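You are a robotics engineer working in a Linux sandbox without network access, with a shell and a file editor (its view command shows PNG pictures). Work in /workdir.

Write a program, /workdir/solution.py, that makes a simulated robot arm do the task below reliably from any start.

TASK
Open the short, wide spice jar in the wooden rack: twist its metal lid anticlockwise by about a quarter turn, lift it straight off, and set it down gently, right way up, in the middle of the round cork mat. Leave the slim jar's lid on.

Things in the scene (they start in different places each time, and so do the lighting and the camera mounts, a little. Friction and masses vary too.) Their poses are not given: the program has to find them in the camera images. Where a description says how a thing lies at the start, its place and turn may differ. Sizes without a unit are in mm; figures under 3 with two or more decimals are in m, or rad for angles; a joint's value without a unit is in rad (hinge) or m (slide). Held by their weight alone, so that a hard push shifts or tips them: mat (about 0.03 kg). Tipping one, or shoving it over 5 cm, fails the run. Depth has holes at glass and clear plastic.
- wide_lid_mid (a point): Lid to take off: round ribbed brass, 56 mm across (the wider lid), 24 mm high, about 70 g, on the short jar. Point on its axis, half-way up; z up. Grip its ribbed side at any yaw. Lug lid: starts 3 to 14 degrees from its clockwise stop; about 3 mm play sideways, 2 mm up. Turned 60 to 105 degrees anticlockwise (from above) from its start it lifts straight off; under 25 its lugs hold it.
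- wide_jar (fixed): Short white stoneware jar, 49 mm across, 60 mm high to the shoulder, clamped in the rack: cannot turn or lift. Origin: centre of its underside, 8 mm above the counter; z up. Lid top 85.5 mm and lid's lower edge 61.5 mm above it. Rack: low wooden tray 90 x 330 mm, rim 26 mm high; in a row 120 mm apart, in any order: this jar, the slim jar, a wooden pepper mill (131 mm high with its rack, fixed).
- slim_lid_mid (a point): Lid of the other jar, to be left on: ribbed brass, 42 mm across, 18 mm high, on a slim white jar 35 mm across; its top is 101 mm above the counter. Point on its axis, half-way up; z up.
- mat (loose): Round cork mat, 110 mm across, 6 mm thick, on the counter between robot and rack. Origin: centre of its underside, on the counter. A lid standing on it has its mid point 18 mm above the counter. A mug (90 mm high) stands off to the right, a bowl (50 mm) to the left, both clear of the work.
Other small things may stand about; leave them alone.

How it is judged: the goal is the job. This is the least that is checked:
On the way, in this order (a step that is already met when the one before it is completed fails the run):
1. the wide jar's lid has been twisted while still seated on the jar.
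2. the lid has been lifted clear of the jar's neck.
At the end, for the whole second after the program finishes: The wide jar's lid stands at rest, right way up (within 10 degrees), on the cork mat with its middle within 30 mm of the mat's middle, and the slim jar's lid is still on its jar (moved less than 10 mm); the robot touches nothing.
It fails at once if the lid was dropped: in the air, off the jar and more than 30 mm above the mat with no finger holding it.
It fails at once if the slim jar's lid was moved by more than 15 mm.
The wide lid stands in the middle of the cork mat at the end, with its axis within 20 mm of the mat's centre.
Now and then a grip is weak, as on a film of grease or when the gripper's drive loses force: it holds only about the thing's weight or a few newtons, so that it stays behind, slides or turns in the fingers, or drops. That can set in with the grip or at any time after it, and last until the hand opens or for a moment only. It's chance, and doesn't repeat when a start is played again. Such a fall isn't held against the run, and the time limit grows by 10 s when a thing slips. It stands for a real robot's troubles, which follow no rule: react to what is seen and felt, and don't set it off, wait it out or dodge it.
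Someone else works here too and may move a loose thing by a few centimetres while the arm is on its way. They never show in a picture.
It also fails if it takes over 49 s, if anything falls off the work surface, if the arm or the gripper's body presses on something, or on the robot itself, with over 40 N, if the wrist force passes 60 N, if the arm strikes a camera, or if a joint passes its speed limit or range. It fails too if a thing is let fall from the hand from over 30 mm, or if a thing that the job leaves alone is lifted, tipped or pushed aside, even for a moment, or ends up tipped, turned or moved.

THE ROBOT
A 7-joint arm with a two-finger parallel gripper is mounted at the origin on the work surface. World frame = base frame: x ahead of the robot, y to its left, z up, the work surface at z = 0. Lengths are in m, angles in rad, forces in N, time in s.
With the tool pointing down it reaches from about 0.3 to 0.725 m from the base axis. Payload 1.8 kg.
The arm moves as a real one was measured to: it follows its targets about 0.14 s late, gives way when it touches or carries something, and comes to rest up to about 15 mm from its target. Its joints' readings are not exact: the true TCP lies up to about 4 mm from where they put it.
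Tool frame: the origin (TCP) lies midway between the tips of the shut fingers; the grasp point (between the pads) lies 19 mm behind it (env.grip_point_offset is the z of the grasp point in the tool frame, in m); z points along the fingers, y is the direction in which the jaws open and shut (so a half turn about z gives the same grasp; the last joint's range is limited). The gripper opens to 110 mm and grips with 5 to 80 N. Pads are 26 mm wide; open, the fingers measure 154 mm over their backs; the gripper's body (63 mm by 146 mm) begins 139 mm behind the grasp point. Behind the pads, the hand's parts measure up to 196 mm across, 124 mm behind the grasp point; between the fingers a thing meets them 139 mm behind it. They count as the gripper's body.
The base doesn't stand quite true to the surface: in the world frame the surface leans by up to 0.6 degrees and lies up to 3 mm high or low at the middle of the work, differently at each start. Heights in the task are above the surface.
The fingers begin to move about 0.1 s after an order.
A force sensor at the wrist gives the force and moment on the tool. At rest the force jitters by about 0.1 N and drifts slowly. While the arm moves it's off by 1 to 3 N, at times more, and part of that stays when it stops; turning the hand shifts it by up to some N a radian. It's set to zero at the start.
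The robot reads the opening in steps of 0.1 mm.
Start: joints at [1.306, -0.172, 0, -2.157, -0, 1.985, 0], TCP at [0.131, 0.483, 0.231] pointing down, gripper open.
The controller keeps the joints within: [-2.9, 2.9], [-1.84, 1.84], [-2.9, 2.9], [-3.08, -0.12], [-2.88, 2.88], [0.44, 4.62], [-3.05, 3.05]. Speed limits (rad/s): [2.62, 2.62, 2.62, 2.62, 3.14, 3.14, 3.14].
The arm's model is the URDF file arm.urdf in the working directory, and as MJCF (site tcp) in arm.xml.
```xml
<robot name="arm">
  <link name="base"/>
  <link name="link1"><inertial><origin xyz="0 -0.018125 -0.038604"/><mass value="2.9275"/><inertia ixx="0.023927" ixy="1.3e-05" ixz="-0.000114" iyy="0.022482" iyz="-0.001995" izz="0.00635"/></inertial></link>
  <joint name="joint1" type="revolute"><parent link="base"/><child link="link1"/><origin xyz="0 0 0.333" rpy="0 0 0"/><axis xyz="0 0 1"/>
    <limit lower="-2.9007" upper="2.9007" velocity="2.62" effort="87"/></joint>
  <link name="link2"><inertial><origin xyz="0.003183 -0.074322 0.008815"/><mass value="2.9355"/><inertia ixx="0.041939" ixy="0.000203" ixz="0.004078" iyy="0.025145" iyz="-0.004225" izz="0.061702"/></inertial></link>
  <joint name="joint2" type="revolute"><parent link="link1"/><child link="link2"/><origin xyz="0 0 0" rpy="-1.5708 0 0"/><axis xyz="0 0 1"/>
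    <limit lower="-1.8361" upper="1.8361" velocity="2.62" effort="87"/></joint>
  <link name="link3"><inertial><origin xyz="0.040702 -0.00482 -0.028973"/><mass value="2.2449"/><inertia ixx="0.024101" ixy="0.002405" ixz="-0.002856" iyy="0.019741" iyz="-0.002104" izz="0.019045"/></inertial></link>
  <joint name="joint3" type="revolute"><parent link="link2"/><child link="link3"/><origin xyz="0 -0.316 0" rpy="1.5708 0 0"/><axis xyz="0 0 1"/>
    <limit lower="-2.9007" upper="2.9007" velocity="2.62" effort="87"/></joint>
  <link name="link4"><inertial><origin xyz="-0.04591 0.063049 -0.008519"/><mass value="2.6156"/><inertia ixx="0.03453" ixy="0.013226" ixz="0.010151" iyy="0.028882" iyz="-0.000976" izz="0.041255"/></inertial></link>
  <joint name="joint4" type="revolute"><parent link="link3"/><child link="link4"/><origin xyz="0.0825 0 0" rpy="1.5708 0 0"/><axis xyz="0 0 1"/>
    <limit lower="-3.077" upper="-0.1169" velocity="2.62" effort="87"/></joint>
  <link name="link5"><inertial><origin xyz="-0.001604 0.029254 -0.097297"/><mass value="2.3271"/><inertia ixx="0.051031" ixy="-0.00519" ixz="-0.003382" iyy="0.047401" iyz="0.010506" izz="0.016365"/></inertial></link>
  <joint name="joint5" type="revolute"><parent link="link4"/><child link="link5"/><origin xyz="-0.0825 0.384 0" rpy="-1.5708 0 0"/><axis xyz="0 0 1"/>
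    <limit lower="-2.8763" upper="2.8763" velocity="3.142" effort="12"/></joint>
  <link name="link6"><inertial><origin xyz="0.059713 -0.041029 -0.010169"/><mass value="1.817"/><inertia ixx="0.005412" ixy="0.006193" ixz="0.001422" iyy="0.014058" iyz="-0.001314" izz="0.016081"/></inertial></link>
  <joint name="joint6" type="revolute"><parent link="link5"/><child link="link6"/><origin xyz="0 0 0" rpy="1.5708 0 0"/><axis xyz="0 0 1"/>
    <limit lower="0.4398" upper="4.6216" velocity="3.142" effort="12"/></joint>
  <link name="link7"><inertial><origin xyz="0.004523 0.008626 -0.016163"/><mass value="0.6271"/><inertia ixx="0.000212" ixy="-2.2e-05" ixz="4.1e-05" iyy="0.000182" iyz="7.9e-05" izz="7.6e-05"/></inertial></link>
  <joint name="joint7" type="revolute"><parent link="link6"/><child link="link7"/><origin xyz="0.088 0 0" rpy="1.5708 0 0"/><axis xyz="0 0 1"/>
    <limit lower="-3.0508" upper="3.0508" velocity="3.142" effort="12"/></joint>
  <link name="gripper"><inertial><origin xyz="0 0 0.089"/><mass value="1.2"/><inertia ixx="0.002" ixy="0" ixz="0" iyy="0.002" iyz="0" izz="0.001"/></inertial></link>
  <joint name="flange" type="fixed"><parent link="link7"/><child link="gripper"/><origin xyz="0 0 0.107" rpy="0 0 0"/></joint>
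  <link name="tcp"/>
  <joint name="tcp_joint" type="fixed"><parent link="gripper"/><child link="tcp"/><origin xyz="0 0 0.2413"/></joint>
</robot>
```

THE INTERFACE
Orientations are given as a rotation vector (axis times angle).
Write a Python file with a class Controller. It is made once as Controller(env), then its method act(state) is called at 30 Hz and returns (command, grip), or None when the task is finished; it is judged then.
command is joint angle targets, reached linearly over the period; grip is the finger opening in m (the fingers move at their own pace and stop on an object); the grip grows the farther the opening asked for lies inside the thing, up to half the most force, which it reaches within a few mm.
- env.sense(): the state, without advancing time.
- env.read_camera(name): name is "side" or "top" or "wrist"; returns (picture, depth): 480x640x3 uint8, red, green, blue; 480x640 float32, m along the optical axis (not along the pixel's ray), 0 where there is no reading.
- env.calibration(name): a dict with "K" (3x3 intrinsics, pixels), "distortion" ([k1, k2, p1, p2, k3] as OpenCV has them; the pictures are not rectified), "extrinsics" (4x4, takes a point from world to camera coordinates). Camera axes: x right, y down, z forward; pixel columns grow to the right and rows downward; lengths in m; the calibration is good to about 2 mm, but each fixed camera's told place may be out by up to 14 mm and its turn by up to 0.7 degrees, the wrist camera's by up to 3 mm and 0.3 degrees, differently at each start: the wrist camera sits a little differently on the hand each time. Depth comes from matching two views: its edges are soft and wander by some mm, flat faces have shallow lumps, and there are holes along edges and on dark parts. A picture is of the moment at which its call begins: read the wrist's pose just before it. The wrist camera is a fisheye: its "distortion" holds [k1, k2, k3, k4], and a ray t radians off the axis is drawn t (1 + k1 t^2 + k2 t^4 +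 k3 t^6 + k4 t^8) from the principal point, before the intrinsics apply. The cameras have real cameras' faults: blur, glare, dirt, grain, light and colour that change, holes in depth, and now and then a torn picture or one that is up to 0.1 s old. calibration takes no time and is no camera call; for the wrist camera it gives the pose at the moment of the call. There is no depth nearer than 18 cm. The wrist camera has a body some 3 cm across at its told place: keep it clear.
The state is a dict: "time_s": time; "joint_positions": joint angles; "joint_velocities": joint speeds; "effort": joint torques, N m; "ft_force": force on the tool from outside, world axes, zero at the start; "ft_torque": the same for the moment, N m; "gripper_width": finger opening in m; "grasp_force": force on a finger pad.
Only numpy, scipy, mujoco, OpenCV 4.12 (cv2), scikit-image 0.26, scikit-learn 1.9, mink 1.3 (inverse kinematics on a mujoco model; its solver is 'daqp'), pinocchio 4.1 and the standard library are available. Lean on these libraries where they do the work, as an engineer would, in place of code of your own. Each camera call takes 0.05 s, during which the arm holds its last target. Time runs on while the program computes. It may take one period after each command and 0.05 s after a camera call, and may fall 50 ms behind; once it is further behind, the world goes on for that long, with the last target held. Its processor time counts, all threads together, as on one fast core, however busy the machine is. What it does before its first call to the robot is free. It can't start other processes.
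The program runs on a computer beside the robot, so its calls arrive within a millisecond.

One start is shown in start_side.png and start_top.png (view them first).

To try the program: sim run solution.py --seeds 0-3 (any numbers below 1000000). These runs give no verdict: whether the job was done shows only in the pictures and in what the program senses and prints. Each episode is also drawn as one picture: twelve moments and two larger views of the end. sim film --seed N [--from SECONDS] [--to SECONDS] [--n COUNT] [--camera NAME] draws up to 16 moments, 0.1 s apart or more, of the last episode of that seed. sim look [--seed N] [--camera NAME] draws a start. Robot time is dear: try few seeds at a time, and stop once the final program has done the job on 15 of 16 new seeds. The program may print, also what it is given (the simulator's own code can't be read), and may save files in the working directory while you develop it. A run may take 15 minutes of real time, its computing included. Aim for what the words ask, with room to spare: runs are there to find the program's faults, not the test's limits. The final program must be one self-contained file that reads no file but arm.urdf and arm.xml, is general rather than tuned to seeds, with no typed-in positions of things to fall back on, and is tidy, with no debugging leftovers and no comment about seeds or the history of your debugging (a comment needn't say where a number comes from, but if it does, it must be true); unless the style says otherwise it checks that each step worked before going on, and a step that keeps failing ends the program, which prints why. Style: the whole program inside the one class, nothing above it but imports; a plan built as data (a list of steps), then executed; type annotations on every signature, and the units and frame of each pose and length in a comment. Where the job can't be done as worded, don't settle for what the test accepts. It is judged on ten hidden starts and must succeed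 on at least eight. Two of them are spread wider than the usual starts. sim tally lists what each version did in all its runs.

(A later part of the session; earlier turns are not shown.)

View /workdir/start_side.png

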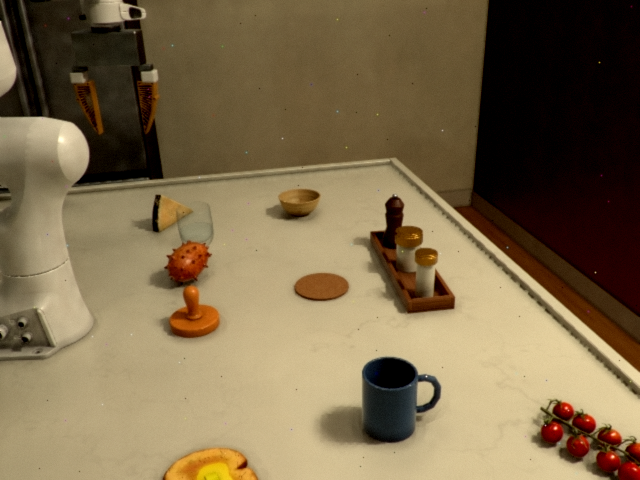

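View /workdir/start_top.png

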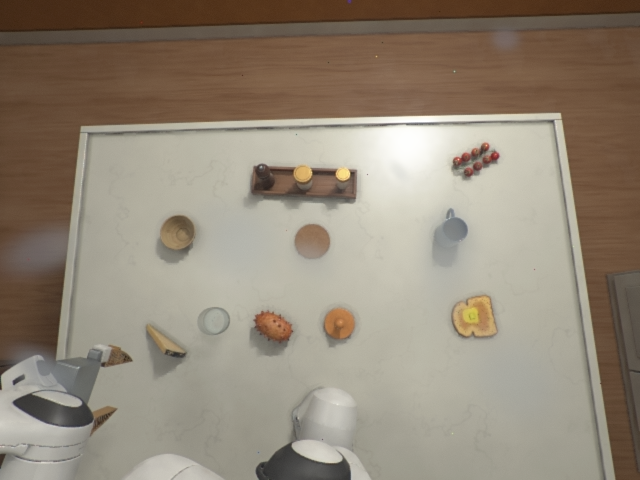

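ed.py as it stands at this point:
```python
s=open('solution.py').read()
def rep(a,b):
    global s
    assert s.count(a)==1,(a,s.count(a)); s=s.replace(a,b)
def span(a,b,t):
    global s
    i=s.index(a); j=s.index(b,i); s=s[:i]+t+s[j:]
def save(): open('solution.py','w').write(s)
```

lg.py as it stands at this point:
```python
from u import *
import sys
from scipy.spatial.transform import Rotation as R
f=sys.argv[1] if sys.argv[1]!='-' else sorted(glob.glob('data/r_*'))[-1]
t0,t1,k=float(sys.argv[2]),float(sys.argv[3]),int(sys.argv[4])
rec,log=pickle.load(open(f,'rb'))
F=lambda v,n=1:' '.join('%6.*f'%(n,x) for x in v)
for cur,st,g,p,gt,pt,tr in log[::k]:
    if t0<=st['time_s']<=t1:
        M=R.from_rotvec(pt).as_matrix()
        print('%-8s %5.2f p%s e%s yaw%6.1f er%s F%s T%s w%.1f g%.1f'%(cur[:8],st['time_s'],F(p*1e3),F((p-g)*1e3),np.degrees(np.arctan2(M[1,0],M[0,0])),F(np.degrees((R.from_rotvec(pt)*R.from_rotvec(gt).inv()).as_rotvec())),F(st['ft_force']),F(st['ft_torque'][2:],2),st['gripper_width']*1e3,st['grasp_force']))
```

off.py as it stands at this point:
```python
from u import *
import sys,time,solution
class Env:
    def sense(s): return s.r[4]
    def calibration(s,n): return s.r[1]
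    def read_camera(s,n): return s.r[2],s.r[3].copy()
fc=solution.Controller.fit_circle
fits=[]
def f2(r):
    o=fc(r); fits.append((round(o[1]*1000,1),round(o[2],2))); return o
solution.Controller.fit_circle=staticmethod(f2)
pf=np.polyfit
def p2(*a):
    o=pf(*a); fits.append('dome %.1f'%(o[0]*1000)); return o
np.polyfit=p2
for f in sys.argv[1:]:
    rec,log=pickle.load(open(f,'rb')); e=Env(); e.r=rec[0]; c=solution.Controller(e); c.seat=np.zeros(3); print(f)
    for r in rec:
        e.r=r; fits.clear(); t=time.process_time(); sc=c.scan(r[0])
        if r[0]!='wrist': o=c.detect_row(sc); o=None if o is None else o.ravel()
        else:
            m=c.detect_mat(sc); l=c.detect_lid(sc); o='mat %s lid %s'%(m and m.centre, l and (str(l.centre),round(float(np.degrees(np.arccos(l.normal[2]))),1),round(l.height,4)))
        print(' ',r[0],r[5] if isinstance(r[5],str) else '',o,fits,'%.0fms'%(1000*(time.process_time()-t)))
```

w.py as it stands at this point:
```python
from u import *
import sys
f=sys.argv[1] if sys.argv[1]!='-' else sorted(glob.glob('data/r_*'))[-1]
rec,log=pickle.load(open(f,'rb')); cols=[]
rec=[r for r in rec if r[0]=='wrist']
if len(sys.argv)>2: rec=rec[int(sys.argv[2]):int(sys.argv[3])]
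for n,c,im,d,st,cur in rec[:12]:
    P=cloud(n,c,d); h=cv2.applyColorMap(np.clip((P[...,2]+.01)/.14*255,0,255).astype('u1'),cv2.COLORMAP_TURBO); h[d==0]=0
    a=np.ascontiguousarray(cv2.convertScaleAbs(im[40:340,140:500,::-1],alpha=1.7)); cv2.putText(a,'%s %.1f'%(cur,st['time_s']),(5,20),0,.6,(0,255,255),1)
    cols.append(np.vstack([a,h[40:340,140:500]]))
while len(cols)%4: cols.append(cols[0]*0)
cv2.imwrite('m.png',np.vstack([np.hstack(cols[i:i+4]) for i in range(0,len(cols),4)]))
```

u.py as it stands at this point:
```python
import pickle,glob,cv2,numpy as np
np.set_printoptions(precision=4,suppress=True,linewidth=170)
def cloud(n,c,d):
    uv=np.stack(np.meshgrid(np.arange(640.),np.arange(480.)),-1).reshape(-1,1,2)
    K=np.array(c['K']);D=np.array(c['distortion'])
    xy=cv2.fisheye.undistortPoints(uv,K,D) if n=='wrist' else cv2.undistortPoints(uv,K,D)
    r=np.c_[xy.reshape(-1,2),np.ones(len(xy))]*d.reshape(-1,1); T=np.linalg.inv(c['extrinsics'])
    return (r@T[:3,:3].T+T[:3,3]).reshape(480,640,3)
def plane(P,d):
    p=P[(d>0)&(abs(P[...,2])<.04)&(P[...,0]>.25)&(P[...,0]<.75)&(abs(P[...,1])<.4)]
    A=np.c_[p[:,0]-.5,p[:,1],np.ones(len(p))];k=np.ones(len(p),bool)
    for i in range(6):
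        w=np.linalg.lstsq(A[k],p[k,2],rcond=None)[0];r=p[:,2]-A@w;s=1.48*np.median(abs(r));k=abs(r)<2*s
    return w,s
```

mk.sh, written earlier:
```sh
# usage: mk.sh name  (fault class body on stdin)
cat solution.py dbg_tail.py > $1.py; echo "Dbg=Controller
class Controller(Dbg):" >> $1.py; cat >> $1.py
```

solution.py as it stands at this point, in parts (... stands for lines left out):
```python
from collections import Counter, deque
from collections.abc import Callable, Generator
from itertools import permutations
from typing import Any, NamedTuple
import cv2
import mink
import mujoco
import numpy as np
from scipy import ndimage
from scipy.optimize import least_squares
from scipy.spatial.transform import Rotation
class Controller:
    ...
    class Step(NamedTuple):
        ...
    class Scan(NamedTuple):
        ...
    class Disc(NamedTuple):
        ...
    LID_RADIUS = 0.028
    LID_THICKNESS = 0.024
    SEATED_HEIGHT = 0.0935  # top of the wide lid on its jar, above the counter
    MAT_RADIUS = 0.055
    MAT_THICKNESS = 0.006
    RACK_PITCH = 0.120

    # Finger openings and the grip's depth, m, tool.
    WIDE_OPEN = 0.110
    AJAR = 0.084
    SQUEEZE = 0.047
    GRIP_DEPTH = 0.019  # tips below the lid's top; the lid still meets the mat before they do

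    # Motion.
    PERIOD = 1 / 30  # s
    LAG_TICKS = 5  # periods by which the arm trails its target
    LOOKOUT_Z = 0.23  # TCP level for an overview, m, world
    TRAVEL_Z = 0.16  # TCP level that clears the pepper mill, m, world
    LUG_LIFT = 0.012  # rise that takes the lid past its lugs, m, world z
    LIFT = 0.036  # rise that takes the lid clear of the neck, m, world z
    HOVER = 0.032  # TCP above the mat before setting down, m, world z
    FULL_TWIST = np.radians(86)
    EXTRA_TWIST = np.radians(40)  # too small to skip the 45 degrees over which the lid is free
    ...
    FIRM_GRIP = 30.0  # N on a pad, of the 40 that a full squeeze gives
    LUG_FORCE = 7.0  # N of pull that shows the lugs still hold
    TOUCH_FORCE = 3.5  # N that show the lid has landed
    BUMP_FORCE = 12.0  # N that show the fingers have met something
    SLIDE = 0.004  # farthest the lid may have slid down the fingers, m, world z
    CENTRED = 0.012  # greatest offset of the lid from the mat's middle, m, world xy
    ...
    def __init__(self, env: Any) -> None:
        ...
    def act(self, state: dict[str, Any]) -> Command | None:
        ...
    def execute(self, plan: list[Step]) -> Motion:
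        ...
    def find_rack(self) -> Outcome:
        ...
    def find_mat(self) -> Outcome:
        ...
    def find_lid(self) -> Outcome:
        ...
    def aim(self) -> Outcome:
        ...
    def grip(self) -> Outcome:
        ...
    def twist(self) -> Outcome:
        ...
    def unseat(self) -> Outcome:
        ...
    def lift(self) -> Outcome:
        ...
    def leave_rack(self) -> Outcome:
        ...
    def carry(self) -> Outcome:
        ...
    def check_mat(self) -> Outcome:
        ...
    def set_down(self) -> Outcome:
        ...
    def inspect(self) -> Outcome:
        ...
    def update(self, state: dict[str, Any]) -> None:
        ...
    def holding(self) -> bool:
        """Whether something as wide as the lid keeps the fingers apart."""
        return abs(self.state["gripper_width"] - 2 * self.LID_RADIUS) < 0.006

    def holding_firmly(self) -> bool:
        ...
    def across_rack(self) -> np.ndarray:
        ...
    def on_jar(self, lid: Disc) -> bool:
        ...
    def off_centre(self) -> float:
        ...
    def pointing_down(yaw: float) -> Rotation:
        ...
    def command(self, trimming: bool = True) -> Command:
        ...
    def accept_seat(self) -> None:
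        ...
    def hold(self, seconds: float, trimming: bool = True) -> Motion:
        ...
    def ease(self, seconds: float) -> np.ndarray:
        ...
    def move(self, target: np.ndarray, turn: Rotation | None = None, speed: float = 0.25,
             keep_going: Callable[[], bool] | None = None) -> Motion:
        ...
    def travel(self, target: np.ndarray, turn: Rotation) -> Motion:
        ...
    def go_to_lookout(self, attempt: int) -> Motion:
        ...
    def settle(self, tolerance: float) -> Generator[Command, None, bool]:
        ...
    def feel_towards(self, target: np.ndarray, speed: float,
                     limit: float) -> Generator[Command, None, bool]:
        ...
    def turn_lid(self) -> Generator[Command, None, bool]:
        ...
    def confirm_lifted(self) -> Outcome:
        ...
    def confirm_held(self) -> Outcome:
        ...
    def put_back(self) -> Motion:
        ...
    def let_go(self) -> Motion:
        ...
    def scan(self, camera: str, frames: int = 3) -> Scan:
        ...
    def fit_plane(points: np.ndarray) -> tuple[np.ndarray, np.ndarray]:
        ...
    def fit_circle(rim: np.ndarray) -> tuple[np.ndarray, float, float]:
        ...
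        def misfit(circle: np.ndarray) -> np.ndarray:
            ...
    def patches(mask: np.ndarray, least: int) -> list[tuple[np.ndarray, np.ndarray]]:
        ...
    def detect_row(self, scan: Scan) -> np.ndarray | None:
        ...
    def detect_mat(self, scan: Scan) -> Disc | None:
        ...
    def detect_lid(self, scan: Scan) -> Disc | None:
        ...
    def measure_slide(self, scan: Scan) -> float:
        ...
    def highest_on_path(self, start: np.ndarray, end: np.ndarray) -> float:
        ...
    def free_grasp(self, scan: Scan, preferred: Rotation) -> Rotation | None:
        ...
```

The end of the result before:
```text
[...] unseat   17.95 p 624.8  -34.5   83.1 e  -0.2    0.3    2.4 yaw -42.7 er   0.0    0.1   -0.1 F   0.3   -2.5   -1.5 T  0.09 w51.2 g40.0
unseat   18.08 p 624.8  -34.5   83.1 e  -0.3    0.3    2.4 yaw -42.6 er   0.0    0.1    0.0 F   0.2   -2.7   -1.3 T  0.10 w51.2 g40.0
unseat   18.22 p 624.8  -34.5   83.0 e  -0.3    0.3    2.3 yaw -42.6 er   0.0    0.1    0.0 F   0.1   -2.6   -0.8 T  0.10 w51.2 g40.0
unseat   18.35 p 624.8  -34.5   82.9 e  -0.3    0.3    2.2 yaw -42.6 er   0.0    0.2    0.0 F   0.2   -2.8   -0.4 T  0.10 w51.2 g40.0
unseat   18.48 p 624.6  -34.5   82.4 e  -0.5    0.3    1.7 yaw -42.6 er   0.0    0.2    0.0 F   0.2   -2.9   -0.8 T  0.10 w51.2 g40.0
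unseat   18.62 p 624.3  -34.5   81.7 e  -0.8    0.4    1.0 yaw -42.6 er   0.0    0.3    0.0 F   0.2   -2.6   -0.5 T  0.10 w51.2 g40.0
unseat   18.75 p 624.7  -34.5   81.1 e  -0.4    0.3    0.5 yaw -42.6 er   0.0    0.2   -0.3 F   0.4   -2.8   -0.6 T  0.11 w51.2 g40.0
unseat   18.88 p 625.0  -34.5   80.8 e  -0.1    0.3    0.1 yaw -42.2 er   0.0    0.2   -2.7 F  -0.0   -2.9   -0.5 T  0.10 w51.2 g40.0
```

```bash
cd /workdir; python - <<'E'
from ed import *
rep("SQUEEZE = 0.047","SQUEEZE = 0.036")
rep('''        """Whether something as wide as the lid keeps the fingers apart."""
        return abs(self.state["gripper_width"] - 2 * self.LID_RADIUS) < 0.006''','''        """Whether something as wide as the lid, less the pads' give, keeps the fingers apart."""
        return self.SQUEEZE + 0.007 < self.state["gripper_width"] < 2 * self.LID_RADIUS + 0.006''')
save()
E
grep -n "SQUEEZE" solution.py; cat solution.py dbg_tail.py > dbg.py; sim run dbg.py --seeds 10-15
```

```text
53:    SQUEEZE = 0.036
211:            self.opening = self.SQUEEZE
323:        return self.SQUEEZE + 0.007 < self.state["gripper_width"] < 2 * self.LID_RADIUS + 0.006
seed 10: ran (20.53 s)
  peaks (forces smoothed over 0.04 s; joint_speed as a share of its limit): {'wrist_N': 6.44, 'joint_speed': 0.43}
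  printed:
    Done: the lid stands 4.3 mm from the mat's middle.
    find rack@0.0 find mat@0.0 find lid@2.6 aim@2.6 grip@6.6 twist@8.6 unseat@10.9 lift@11.6 leave rack@12.3 carry@13.0 check mat@14.9 set down@14.9 inspect@17.1
    weak [] []
    data/r_1799216428459.pkl
seed 11: ran (21.7 s)
  peaks (forces smoothed over 0.04 s; joint_speed as a share of its limit): {'wrist_N': 6.15, 'joint_speed': 0.42}
  printed:
    Done: the lid stands 1.7 mm from the mat's middle.
    find rack@0.0 find mat@0.0 find lid@2.8 aim@2.8 grip@7.2 twist@9.3 unseat@11.6 lift@12.3 leave rack@13.0 carry@13.7 check mat@16.0 set down@16.0 inspect@18.3
    weak [] []
    data/r_1799216429146.pkl
seed 12: ran (20.23 s)
  peaks (forces smoothed over 0.04 s; joint_speed as a share of its limit): {'wrist_N': 2.73, 'joint_speed': 0.38}
  printed:
    Done: the lid stands 2.6 mm from the mat's middle.
    find rack@0.0 find mat@0.0 find lid@2.5 aim@2.5 grip@6.2 twist@8.3 unseat@10.6 lift@11.2 leave rack@11.9 carry@12.7 check mat@14.3 set down@14.3 inspect@16.9
    weak [] []
    data/r_1799216428477.pkl
seed 13: ran (20.37 s)
  peaks (forces smoothed over 0.04 s; joint_speed as a share of its limit): {'wrist_N': 3.08, 'joint_speed': 0.4}; upsets: ['mat was moved 32 mm at 1.7 s']
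  printed:
    Done: the lid stands 4.8 mm from the mat's middle.
    find rack@0.0 find mat@0.0 find lid@2.6 aim@2.6 grip@6.2 twist@8.3 unseat@10.6 lift@11.2 leave rack@11.9 carry@12.7 check mat@14.7 set down@14.7 inspect@17.0
    weak [] []
    data/r_1799216427018.pkl
seed 14: ran (20.97 s)
  peaks (forces smoothed over 0.04 s; joint_speed as a share of its limit): {'wrist_N': 3.29, 'joint_speed': 0.5}
  printed:
    Done: the lid stands 2.9 mm from the mat's middle.
    find rack@0.0 find mat@0.0 find lid@3.1 aim@3.1 grip@6.8 twist@8.9 unseat@11.2 lift@11.9 leave rack@12.6 carry@13.3 check mat@15.3 set down@15.3 inspect@17.6
    weak [] []
    data/r_1799216455994.pkl
seed 15: ran (20.9 s)
  peaks (forces smoothed over 0.04 s; joint_speed as a share of its limit): {'wrist_N': 6.66, 'joint_speed': 0.47}
  printed:
    Done: the lid stands 4.7 mm from the mat's middle.
    find rack@0.0 find mat@0.0 find lid@2.3 aim@2.3 grip@6.6 twist@8.7 unseat@11.0 lift@11.6 leave rack@12.3 carry@13.1 check mat@15.2 set down@15.2 inspect@17.5
    weak [] []
    data/r_1799216456837.pkl
seed 10 drawn, picture: /workdir/pics/film_19_10.png
seed 11 drawn, picture: /workdir/pics/film_19_11.png
seed 12 drawn, picture: /workdir/pics/film_19_12.png
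seed 13 drawn, picture: /workdir/pics/film_19_13.png
seed 14 drawn, picture: /workdir/pics/film_19_14.png
seed 15 drawn, picture: /workdir/pics/film_19_15.png
6 run
```

```bash
cd /workdir; python lg.py data/r_1799216428477.pkl 15.4 16.8 3
cat > drop.txt <<'E'
    n=0
    def act(s,st):
        r=super().act(st)
        if r and (s.n or s.cur=='STEP'):
            s.n+=1
            if NN<=s.n<NN+12: return r[0],max(r[1],0.0566)
        return r
E
sed 's/NN/22/g;s/STEP/twist/' drop.txt | sh mk.sh f_tw
sed 's/NN/4/g;s/STEP/leave rack/' drop.txt | sh mk.sh f_drop1
sed 's/NN/8/g;s/STEP/carry/' drop.txt | sh mk.sh f_drop2
sim run f_tw.py --seeds 16; sim run f_drop1.py --seeds 17; sim run f_drop2.py --seeds 18
```

```text
set down 15.45 p 498.3   76.3   30.3 e  -2.9   -1.5    5.8 yaw  36.2 er   0.1   -0.2    0.4 F  -0.3    0.9   -1.0 T -0.00 w51.2 g36.2
set down 15.55 p 498.2   76.3   26.7 e  -3.0   -1.7    3.9 yaw  36.2 er   0.0   -0.1    0.4 F  -0.6    0.4   -0.6 T  0.02 w51.2 g36.2
set down 15.65 p 498.1   76.2   23.4 e  -3.1   -1.8    2.4 yaw  36.2 er   0.0   -0.0    0.4 F  -0.4    0.7   -0.4 T  0.01 w51.2 g36.2
set down 15.75 p 498.1   76.2   20.7 e  -3.2   -2.0    1.5 yaw  36.2 er   0.0    0.0    0.3 F  -0.4    0.3   -1.2 T  0.01 w51.2 g36.2
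set down 15.85 p 498.2   76.2   18.7 e  -3.1   -2.1    1.3 yaw  36.1 er   0.0    0.0    0.3 F  -0.5    0.4   -1.3 T  0.01 w51.2 g36.2
set down 15.95 p 498.6   76.2   17.4 e  -2.7   -2.2    1.8 yaw  36.0 er  -0.0    0.0    0.2 F  -1.0    0.3   -0.8 T  0.02 w51.2 g36.2
set down 16.05 p 499.4   76.2   16.6 e  -1.9   -2.3    2.8 yaw  35.9 er  -0.0   -0.0    0.1 F  -1.2    0.3    1.2 T  0.00 w51.2 g36.2
set down 16.15 p 500.5   76.4   16.6 e  -0.8   -2.3    4.6 yaw  35.8 er  -0.0   -0.1   -0.0 F  -1.0    0.2    1.7 T  0.01 w51.2 g36.2
set down 16.25 p 501.5   76.5   16.5 e   0.0    0.0    0.0 yaw  35.8 er  -0.0   -0.1   -0.1 F  -1.0    0.3    3.2 T  0.01 w51.3 g36.2
set down 16.35 p 502.1   76.7   16.6 e   0.6    0.1    0.1 yaw  35.8 er  -0.0   -0.2   -0.1 F  -0.0    0.4   -0.4 T -0.00 w51.3 g36.2
set down 16.45 p 502.6   76.7   16.7 e   1.1    0.2    0.2 yaw  35.8 er  -0.0   -0.2   -0.1 F  -0.2    0.6    0.1 T  0.01 w74.8 g0.0
set down 16.55 p 503.1   76.8   17.0 e   1.6    0.3    0.5 yaw  35.8 er  -0.0   -0.2   -0.1 F  -0.3    0.5    0.4 T  0.01 w82.8 g0.0
set down 16.65 p 503.3   76.8   17.2 e   1.9    0.3    0.7 yaw  35.8 er   0.0   -0.3   -0.1 F  -0.4    0.7    0.2 T  0.01 w83.8 g0.0
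set down 16.75 p 503.4   76.9   17.2 e   1.9    0.3    0.7 yaw  35.8 er   0.0   -0.3   -0.1 F  -0.5    0.6   -0.0 T  0.01 w83.9 g0.0
seed 16: ran (23.28 s, 0.05 s of it while the program computed)
  peaks (forces smoothed over 0.04 s; joint_speed as a share of its limit): {'wrist_N': 3.44, 'joint_speed': 0.47}; upsets: ['mat was moved 20 mm at 1.9 s']
  printed:
    10.4 s: 'twist' failed: the grip weakened or the lid would not turn.
    Done: the lid stands 1.1 mm from the mat's middle.
    find rack@0.0 find mat@0.0 find lid@3.1 aim@3.1 grip@6.9 twist@8.9 grip@10.4 twist@11.5 unseat@13.3 lift@14.0 leave rack@14.7 carry@15.4 check mat@17.4 set down@17.4 inspect@19.9
    weak [('twist', 9.7667, 3.472180767548707)] [('twist', 9.8667, 0.22535386473464314)]
    data/r_1799216887904.pkl
seed 16 drawn, picture: /workdir/pics/film_20_16.png
1 run
seed 17: ran (37.91 s, 0.06 s of it while the program computed)
  peaks (forces smoothed over 0.04 s; joint_speed as a share of its limit): {'wrist_N': 2.45, 'joint_speed': 0.49}
  printed:
    11.9 s: 'twist' failed: the grip weakened or the lid would not turn.
    16.8 s: 'carry' failed: the lid slipped out of the fingers.
    18.4 s: 'find lid' failed: no wide lid in view that is the right way up.
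    21.6 s: 'aim' failed: the lid is not below the hand.
    25.4 s: 'aim' failed: the lid is not below the hand.
    29.3 s: 'aim' failed: the lid is not below the hand.
    31.3 s: 'find lid' failed: no wide lid in view that is the right way up.
    33.0 s: 'find lid' failed: no wide lid in view that is the right way up.
    34.8 s: 'find lid' failed: no wide lid in view that is the right way up.
    Giving up: 'find lid' failed 5 times: no wide lid in view that is the right way up.
    find rack@0.0 find mat@0.0 find lid@3.1 aim@3.1 grip@6.9 twist@9.0 grip@11.9 twist@12.7 unseat@12.7 lift@13.5 leave rack@14.2 carry@14.9 find lid@16.8 find lid@18.4 aim@19.7 find lid@21.6 aim@23.6 find lid@25.4 aim@27.5 find lid@29.3 find lid@31.3 find lid@33.0 find lid@34.8
    weak [('twist', 11.2667, 12.195722006035794)] [('carry', 16.0, 0.0)]
    data/r_1799216946181.pkl
seed 17 drawn, picture: /workdir/pics/film_21_17.png
1 run
seed 18: ran (33.48 s)
  peaks (forces smoothed over 0.04 s; joint_speed as a share of its limit): {'wrist_N': 5.37, 'joint_speed': 0.42}; upsets: ['mat was moved 35 mm at 6.1 s']
  printed:
    15.7 s: 'carry' failed: the lid slipped out of the fingers.
    25.6 s: 'check mat' failed: the mat is not where it was.
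    Done: the lid stands 1.8 mm from the mat's middle.
    find rack@0.0 find mat@0.0 find lid@2.6 aim@2.6 grip@6.2 twist@8.3 unseat@10.6 lift@11.2 leave rack@12.0 carry@12.7 find lid@15.7 aim@15.7 grip@20.8 twist@22.6 unseat@22.6 lift@23.7 leave rack@24.4 carry@24.4 check mat@25.6 carry@25.6 check mat@27.1 set down@27.1 inspect@30.0
    weak [('carry', 13.0667, 3.668103880554554)] [('carry', 14.6, 0.0)]
    data/r_1799217006453.pkl
seed 18 drawn, picture: /workdir/pics/film_22_18.png
1 run
```

```bash
cd /workdir; python off.py data/r_1799216946181.pkl | cut -c1-260; python w.py data/r_1799216946181.pkl 5 13; python lg.py data/r_1799216946181.pkl 9 13 3 | cut -c1-15,38-150; python - <<'E'
from u import *
for f in sorted(glob.glob('data/r_*')):
    rec,log=pickle.load(open(f,'rb')); g=[(l[1]['grasp_force'],l[1]['gripper_width']*1e3) for l in log if l[0] in('twist','unseat','lift')]
    print(f,np.percentile(g,[0,50,100],axis=0).T.ravel().round(1))
E
```

View /workdir/m.png

```text
data/r_1799216946181.pkl
  top find rack [ 0.643  -0.0248  0.6404 -0.1463  0.6259 -0.2627] [] 41ms
  wrist find mat mat [ 0.4558 -0.1429  0.0088] lid ('[ 0.648  -0.2854  0.0967]', 0.6, 0.0936) [(53.3, 1.0), (20.2, 1.0), (13.9, 0.92), (26.9, 0.96), 'dome -0.1'] 60ms
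  wrist find lid mat [ 0.4556 -0.1428  0.0088] lid ('[ 0.6486 -0.2836  0.0967]', 1.0, 0.0937) [(53.2, 1.0), (20.0, 1.0), (25.8, 1.0), 'dome -0.0'] 32ms
  wrist aim mat None lid ('[ 0.6489 -0.2855  0.0984]', 0.4, 0.0938) [(19.6, 0.67), (26.8, 1.0), 'dome -0.1', (16.7, 0.75)] 34ms
  wrist unseat mat [ 0.4562 -0.1403  0.0082] lid ('[ 0.6517 -0.2821  0.1059]', 0.8, 0.1031) [(53.6, 0.58), (20.3, 1.0), (177.8, 0.12), (26.6, 0.79), 'dome -0.3', (23.0, 0.46), (19.7, 0.5), (19.8, 0.58), (22.3, 0.5), (22.0, 0.5), (32.8, 0.33)] 57ms
  wrist lift mat [ 0.4536 -0.1409  0.0081] lid None [(54.8, 0.58), (24.6, 0.33), (19.9, 1.0), (58124.3, 0.04), (23.1, 0.46), (21.3, 0.71), (23.3, 0.42), (37.6, 0.46)] 70ms
  wrist find lid mat [ 0.4556 -0.141   0.0081] lid None [(53.8, 1.0), (20.2, 1.0), (25.9, 0.54), (25.4, 0.62), (30.6, 0.46)] 44ms
  wrist find lid mat [ 0.4562 -0.1425  0.0086] lid None [(53.0, 1.0), (19.6, 1.0), (27.1, 1.0)] 29ms
  wrist find lid mat [ 0.4558 -0.1428  0.0087] lid None [(53.0, 1.0), (19.8, 1.0)] 26ms
  wrist find lid mat [ 0.4547 -0.1429  0.0083] lid None [(53.8, 0.67), (19.7, 0.92), (13.7, 0.75), (25.4, 0.58)] 37ms
  wrist aim mat [ 0.4541 -0.1441  0.0082] lid None [(53.9, 1.0), (27.2, 0.83), (19.1, 0.92), (31.4, 0.58), (24.6, 0.54)] 47ms
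  wrist find lid mat [ 0.4541 -0.1441  0.0083] lid None [(54.0, 1.0), (55.1, 0.29), (26.6, 0.79), (19.1, 1.0), (24.8, 0.71), 'dome -6.1'] 34ms
  wrist find lid mat [ 0.4551 -0.1425  0.0085] lid ('[ 0.2741 -0.0627  0.0206]', 3.2, 0.0178) [(42.6, 0.25), (54.0, 0.67), (19.4, 1.0), (26.3, 0.67), 'dome -0.0'] 32ms
  wrist aim mat [ 0.4539 -0.1441  0.0083] lid None [(53.8, 1.0), (48.4, 0.29), (29.2, 1.0), (19.3, 0.92), (26.1, 0.46)] 35ms
  wrist find lid mat [ 0.4536 -0.1441  0.0076] lid None [(53.8, 1.0), (27.2, 0.88), (19.1, 0.92), (24.6, 0.62), 'dome -4.8'] 35ms
  wrist find lid mat [ 0.4553 -0.1424  0.0084] lid ('[ 0.2752 -0.0634  0.0206]', 4.4, 0.0178) [(53.4, 0.67), (20.1, 1.0), (26.4, 0.62), 'dome 0.5'] 37ms
  wrist aim mat [ 0.4538 -0.1441  0.0082] lid None [(53.9, 1.0), (27.6, 0.88), (18.9, 0.92), (26.1, 0.58)] 32ms
  wrist find lid mat [ 0.4541 -0.1442  0.0083] lid None [(53.9, 1.0), (27.5, 0.79), (19.1, 1.0), (26.3, 0.46)] 33ms
twist     9.00 e   0.0    0.0    0.0 yaw -46.4 er  -0.1   -0.3   -0.2 F   0.9   -0.9   -0.2 T  0.05 w52.9 g40.0
twist     9.10 e   0.0    0.0    0.0 yaw -46.3 er  -0.1   -0.3   -1.4 F   0.9   -1.2   -0.1 T  0.05 w52.9 g40.0
twist     9.20 e   0.1    0.1   -0.0 yaw -45.6 er  -0.1   -0.3   -2.9 F   0.8   -0.4   -0.1 T  0.03 w52.9 g40.0
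twist     9.30 e   0.1    0.3   -0.0 yaw -44.0 er  -0.1   -0.3   -4.5 F   1.0   -0.8    0.3 T  0.05 w52.9 g40.0
twist     9.40 e   0.1    0.4   -0.0 yaw -41.5 er  -0.1   -0.3   -6.1 F   0.8   -1.4    0.6 T  0.05 w52.9 g40.0
twist     9.50 e   0.2    0.4   -0.0 yaw -38.1 er  -0.1   -0.3   -7.6 F   0.6   -0.8   -0.0 T  0.03 w52.9 g40.0
twist     9.60 e   0.2    0.4    0.0 yaw -33.8 er  -0.1   -0.3   -8.9 F   0.5   -1.7    0.6 T  0.05 w52.9 g40.0
twist     9.70 e   0.1    0.3   -0.0 yaw -28.8 er  -0.1   -0.3   -9.9 F   1.2   -1.1   -0.1 T  0.06 w52.9 g40.0
twist     9.80 e   0.1    0.2    0.0 yaw -23.1 er  -0.1   -0.4  -10.8 F   1.0   -1.0    0.0 T  0.04 w52.9 g40.0
twist     9.90 e   0.1    0.2    0.0 yaw -17.0 er  -0.1   -0.4  -11.3 F   0.8   -0.8    0.7 T  0.04 w52.9 g40.0
twist    10.00 e   0.1    0.1    0.0 yaw -10.6 er  -0.1   -0.4  -11.6 F   0.7   -1.3    1.0 T  0.05 w52.9 g40.0
twist    10.10 e   0.1    0.1    0.0 yaw  -3.9 er  -0.1   -0.4  -11.6 F   0.9    0.2   -0.3 T  0.05 w52.9 g40.0
twist    10.20 e   0.1    0.1    0.0 yaw   2.7 er  -0.1   -0.4  -11.4 F   1.4   -0.4    0.7 T  0.05 w52.9 g40.0
twist    10.30 e   0.1    0.1    0.0 yaw   9.2 er  -0.1   -0.4  -10.8 F   0.8   -0.1    0.5 T  0.04 w52.9 g40.0
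twist    10.40 e   0.3    0.5    0.0 yaw  15.4 er  -0.0   -0.4  -10.0 F   0.3   -0.3    0.5 T  0.03 w52.9 g40.0
twist    10.50 e   0.4    0.9    0.0 yaw  21.1 er   0.0   -0.4   -8.9 F   1.0    0.0   -0.2 T  0.03 w52.9 g40.0
twist    10.60 e   0.6    1.3    0.0 yaw  26.2 er   0.1   -0.4   -7.6 F   0.6    0.9    0.6 T  0.03 w52.9 g40.0
twist    10.70 e   0.7    1.6    0.0 yaw  30.6 er   0.1   -0.4   -6.2 F   0.9    0.1    0.1 T  0.02 w52.9 g40.0
twist    10.80 e   0.8    1.8    0.0 yaw  34.1 er   0.1   -0.4   -4.6 F   0.5    1.1    0.2 T  0.02 w52.9 g40.0
twist    10.90 e   0.9    2.1    0.0 yaw  36.7 er   0.1   -0.4   -2.8 F   0.5    0.3    0.4 T  0.01 w52.9 g40.0
twist    11.00 e   1.0    2.2    0.0 yaw  38.3 er   0.1   -0.4   -1.3 F   1.0    1.1    0.3 T  0.02 w52.9 g40.0
twist    11.10 e   1.0    2.2    0.0 yaw  39.0 er   0.1   -0.4   -0.6 F   1.1    1.2    0.5 T  0.02 w52.9 g40.0
twist    11.20 e   1.0    2.3    0.0 yaw  39.3 er   0.1   -0.4   -0.3 F   0.8    1.0    0.5 T  0.02 w52.9 g40.0
twist    11.30 e   0.0    0.0   -0.0 yaw  39.4 er   0.1   -0.4   -0.2 F   0.8    0.8    0.2 T  0.02 w54.3 g5.7
twist    11.40 e  -0.0   -0.0    0.0 yaw  39.5 er   0.1   -0.4   -0.1 F   0.5   -0.1    0.1 T  0.03 w59.4 g0.0
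twist    11.50 e  -0.1   -0.2   -0.0 yaw  39.5 er   0.1   -0.4   -0.1 F   0.5    0.1    0.1 T  0.02 w80.2 g0.0
twist    11.60 e  -0.1   -0.3   -0.0 yaw  39.5 er   0.1   -0.4   -0.1 F   0.5    0.1    0.2 T  0.02 w83.6 g0.0
twist    11.70 e  -0.2   -0.4   -0.0 yaw  39.5 er   0.1   -0.4   -0.1 F   0.8   -0.1    0.2 T  0.03 w83.9 g0.0
twist    11.80 e  -0.2   -0.4    0.0 yaw  39.5 er   0.1   -0.4   -0.1 F   0.6   -0.2    0.1 T  0.02 w83.9 g0.0
grip     11.90 e   1.5    1.6    0.8 yaw  39.5 er   0.1   -0.4   -0.1 F   0.7   -0.1    0.0 T  0.02 w83.9 g0.0
grip     12.00 e   1.4    1.3    0.8 yaw  39.5 er   0.1   -0.4   -0.1 F   0.7   -0.1    0.5 T  0.02 w83.9 g0.0
grip     12.10 e   1.1    0.5    0.8 yaw  39.5 er   0.1   -0.4   -0.1 F   0.9   -0.4    0.5 T  0.03 w83.9 g0.0
grip     12.20 e   0.8    0.1    0.7 yaw  39.5 er   0.1   -0.4   -0.1 F   0.7   -0.3    0.3 T  0.02 w83.9 g0.0
grip     12.30 e   0.7    0.1    0.4 yaw  39.5 er   0.1   -0.4   -0.1 F   0.7    0.1    0.5 T  0.02 w83.9 g0.0
grip     12.40 e   0.6    0.1    0.1 yaw  39.5 er   0.1   -0.4   -0.1 F   0.6   -0.2    0.2 T  0.01 w69.8 g0.0
grip     12.50 e   0.4    0.7    0.1 yaw  39.5 er   0.2   -0.3   -0.1 F   0.5    0.4   -0.3 T  0.03 w51.1 g40.0
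grip     12.60 e   0.4    0.7   -0.0 yaw  39.5 er   0.2   -0.3   -0.1 F   0.2    0.4    0.5 T  0.02 w51.1 g40.0
grip     12.70 e   0.4    0.7    0.0 yaw  39.5 er   0.2   -0.3   -0.1 F   0.4    0.5    0.6 T  0.03 w51.1 g40.0
unseat   12.80 e   0.0    0.0   -2.0 yaw  39.5 er   0.2   -0.3   -0.1 F   0.4    0.4    0.3 T  0.03 w51.1 g40.0
unseat   12.90 e  -0.1    0.0   -3.8 yaw  39.5 er   0.2   -0.3   -0.1 F   0.8    0.2   -0.4 T  0.03 w51.1 g40.0
unseat   13.00 e  -0.0    0.1   -4.9 yaw  39.5 er   0.2   -0.3   -0.1 F   0.5   -0.0   -0.6 T  0.02 w51.1 g40.0
data/r_1799188127375.pkl [40.  40.  40.  53.3 53.3 53.3]
data/r_1799188223593.pkl [40.  40.  40.  53.3 53.3 53.3]
data/r_1799188224187.pkl [40.  40.  40.  53.4 53.4 53.4]
data/r_1799188229861.pkl [40.  40.  40.  51.2 51.2 51.2]
data/r_1799188234208.pkl [19.6 19.6 40.  52.6 53.2 53.4]
data/r_1799188720301.pkl [40.  40.  40.  53.2 53.2 53.3]
data/r_1799188763526.pkl [40.  40.  40.  53.1 53.1 53.1]
data/r_1799215969348.pkl [40.  40.  40.  51.1 51.2 51.2]
data/r_1799216427018.pkl [40.  40.  40.  53.1 53.1 53.1]
data/r_1799216428459.pkl [40.  40.  40.  53.3 53.3 53.3]
data/r_1799216428477.pkl [36.2 36.2 41.5 51.2 51.2 53.1]
data/r_1799216429146.pkl [40.  40.  40.  53.3 53.3 53.3]
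data/r_1799216455994.pkl [40.  40.  40.  53.2 53.2 53.2]
data/r_1799216456837.pkl [40.  40.  40.  53.2 53.2 53.2]
data/r_1799216887904.pkl [ 0.  40.  40.  53.1 53.2 83.9]
data/r_1799216946181.pkl [ 0.  40.  41.5 51.1 52.9 83.9]
data/r_1799217006453.pkl [40.  40.  40.  52.9 52.9 53.1]
```

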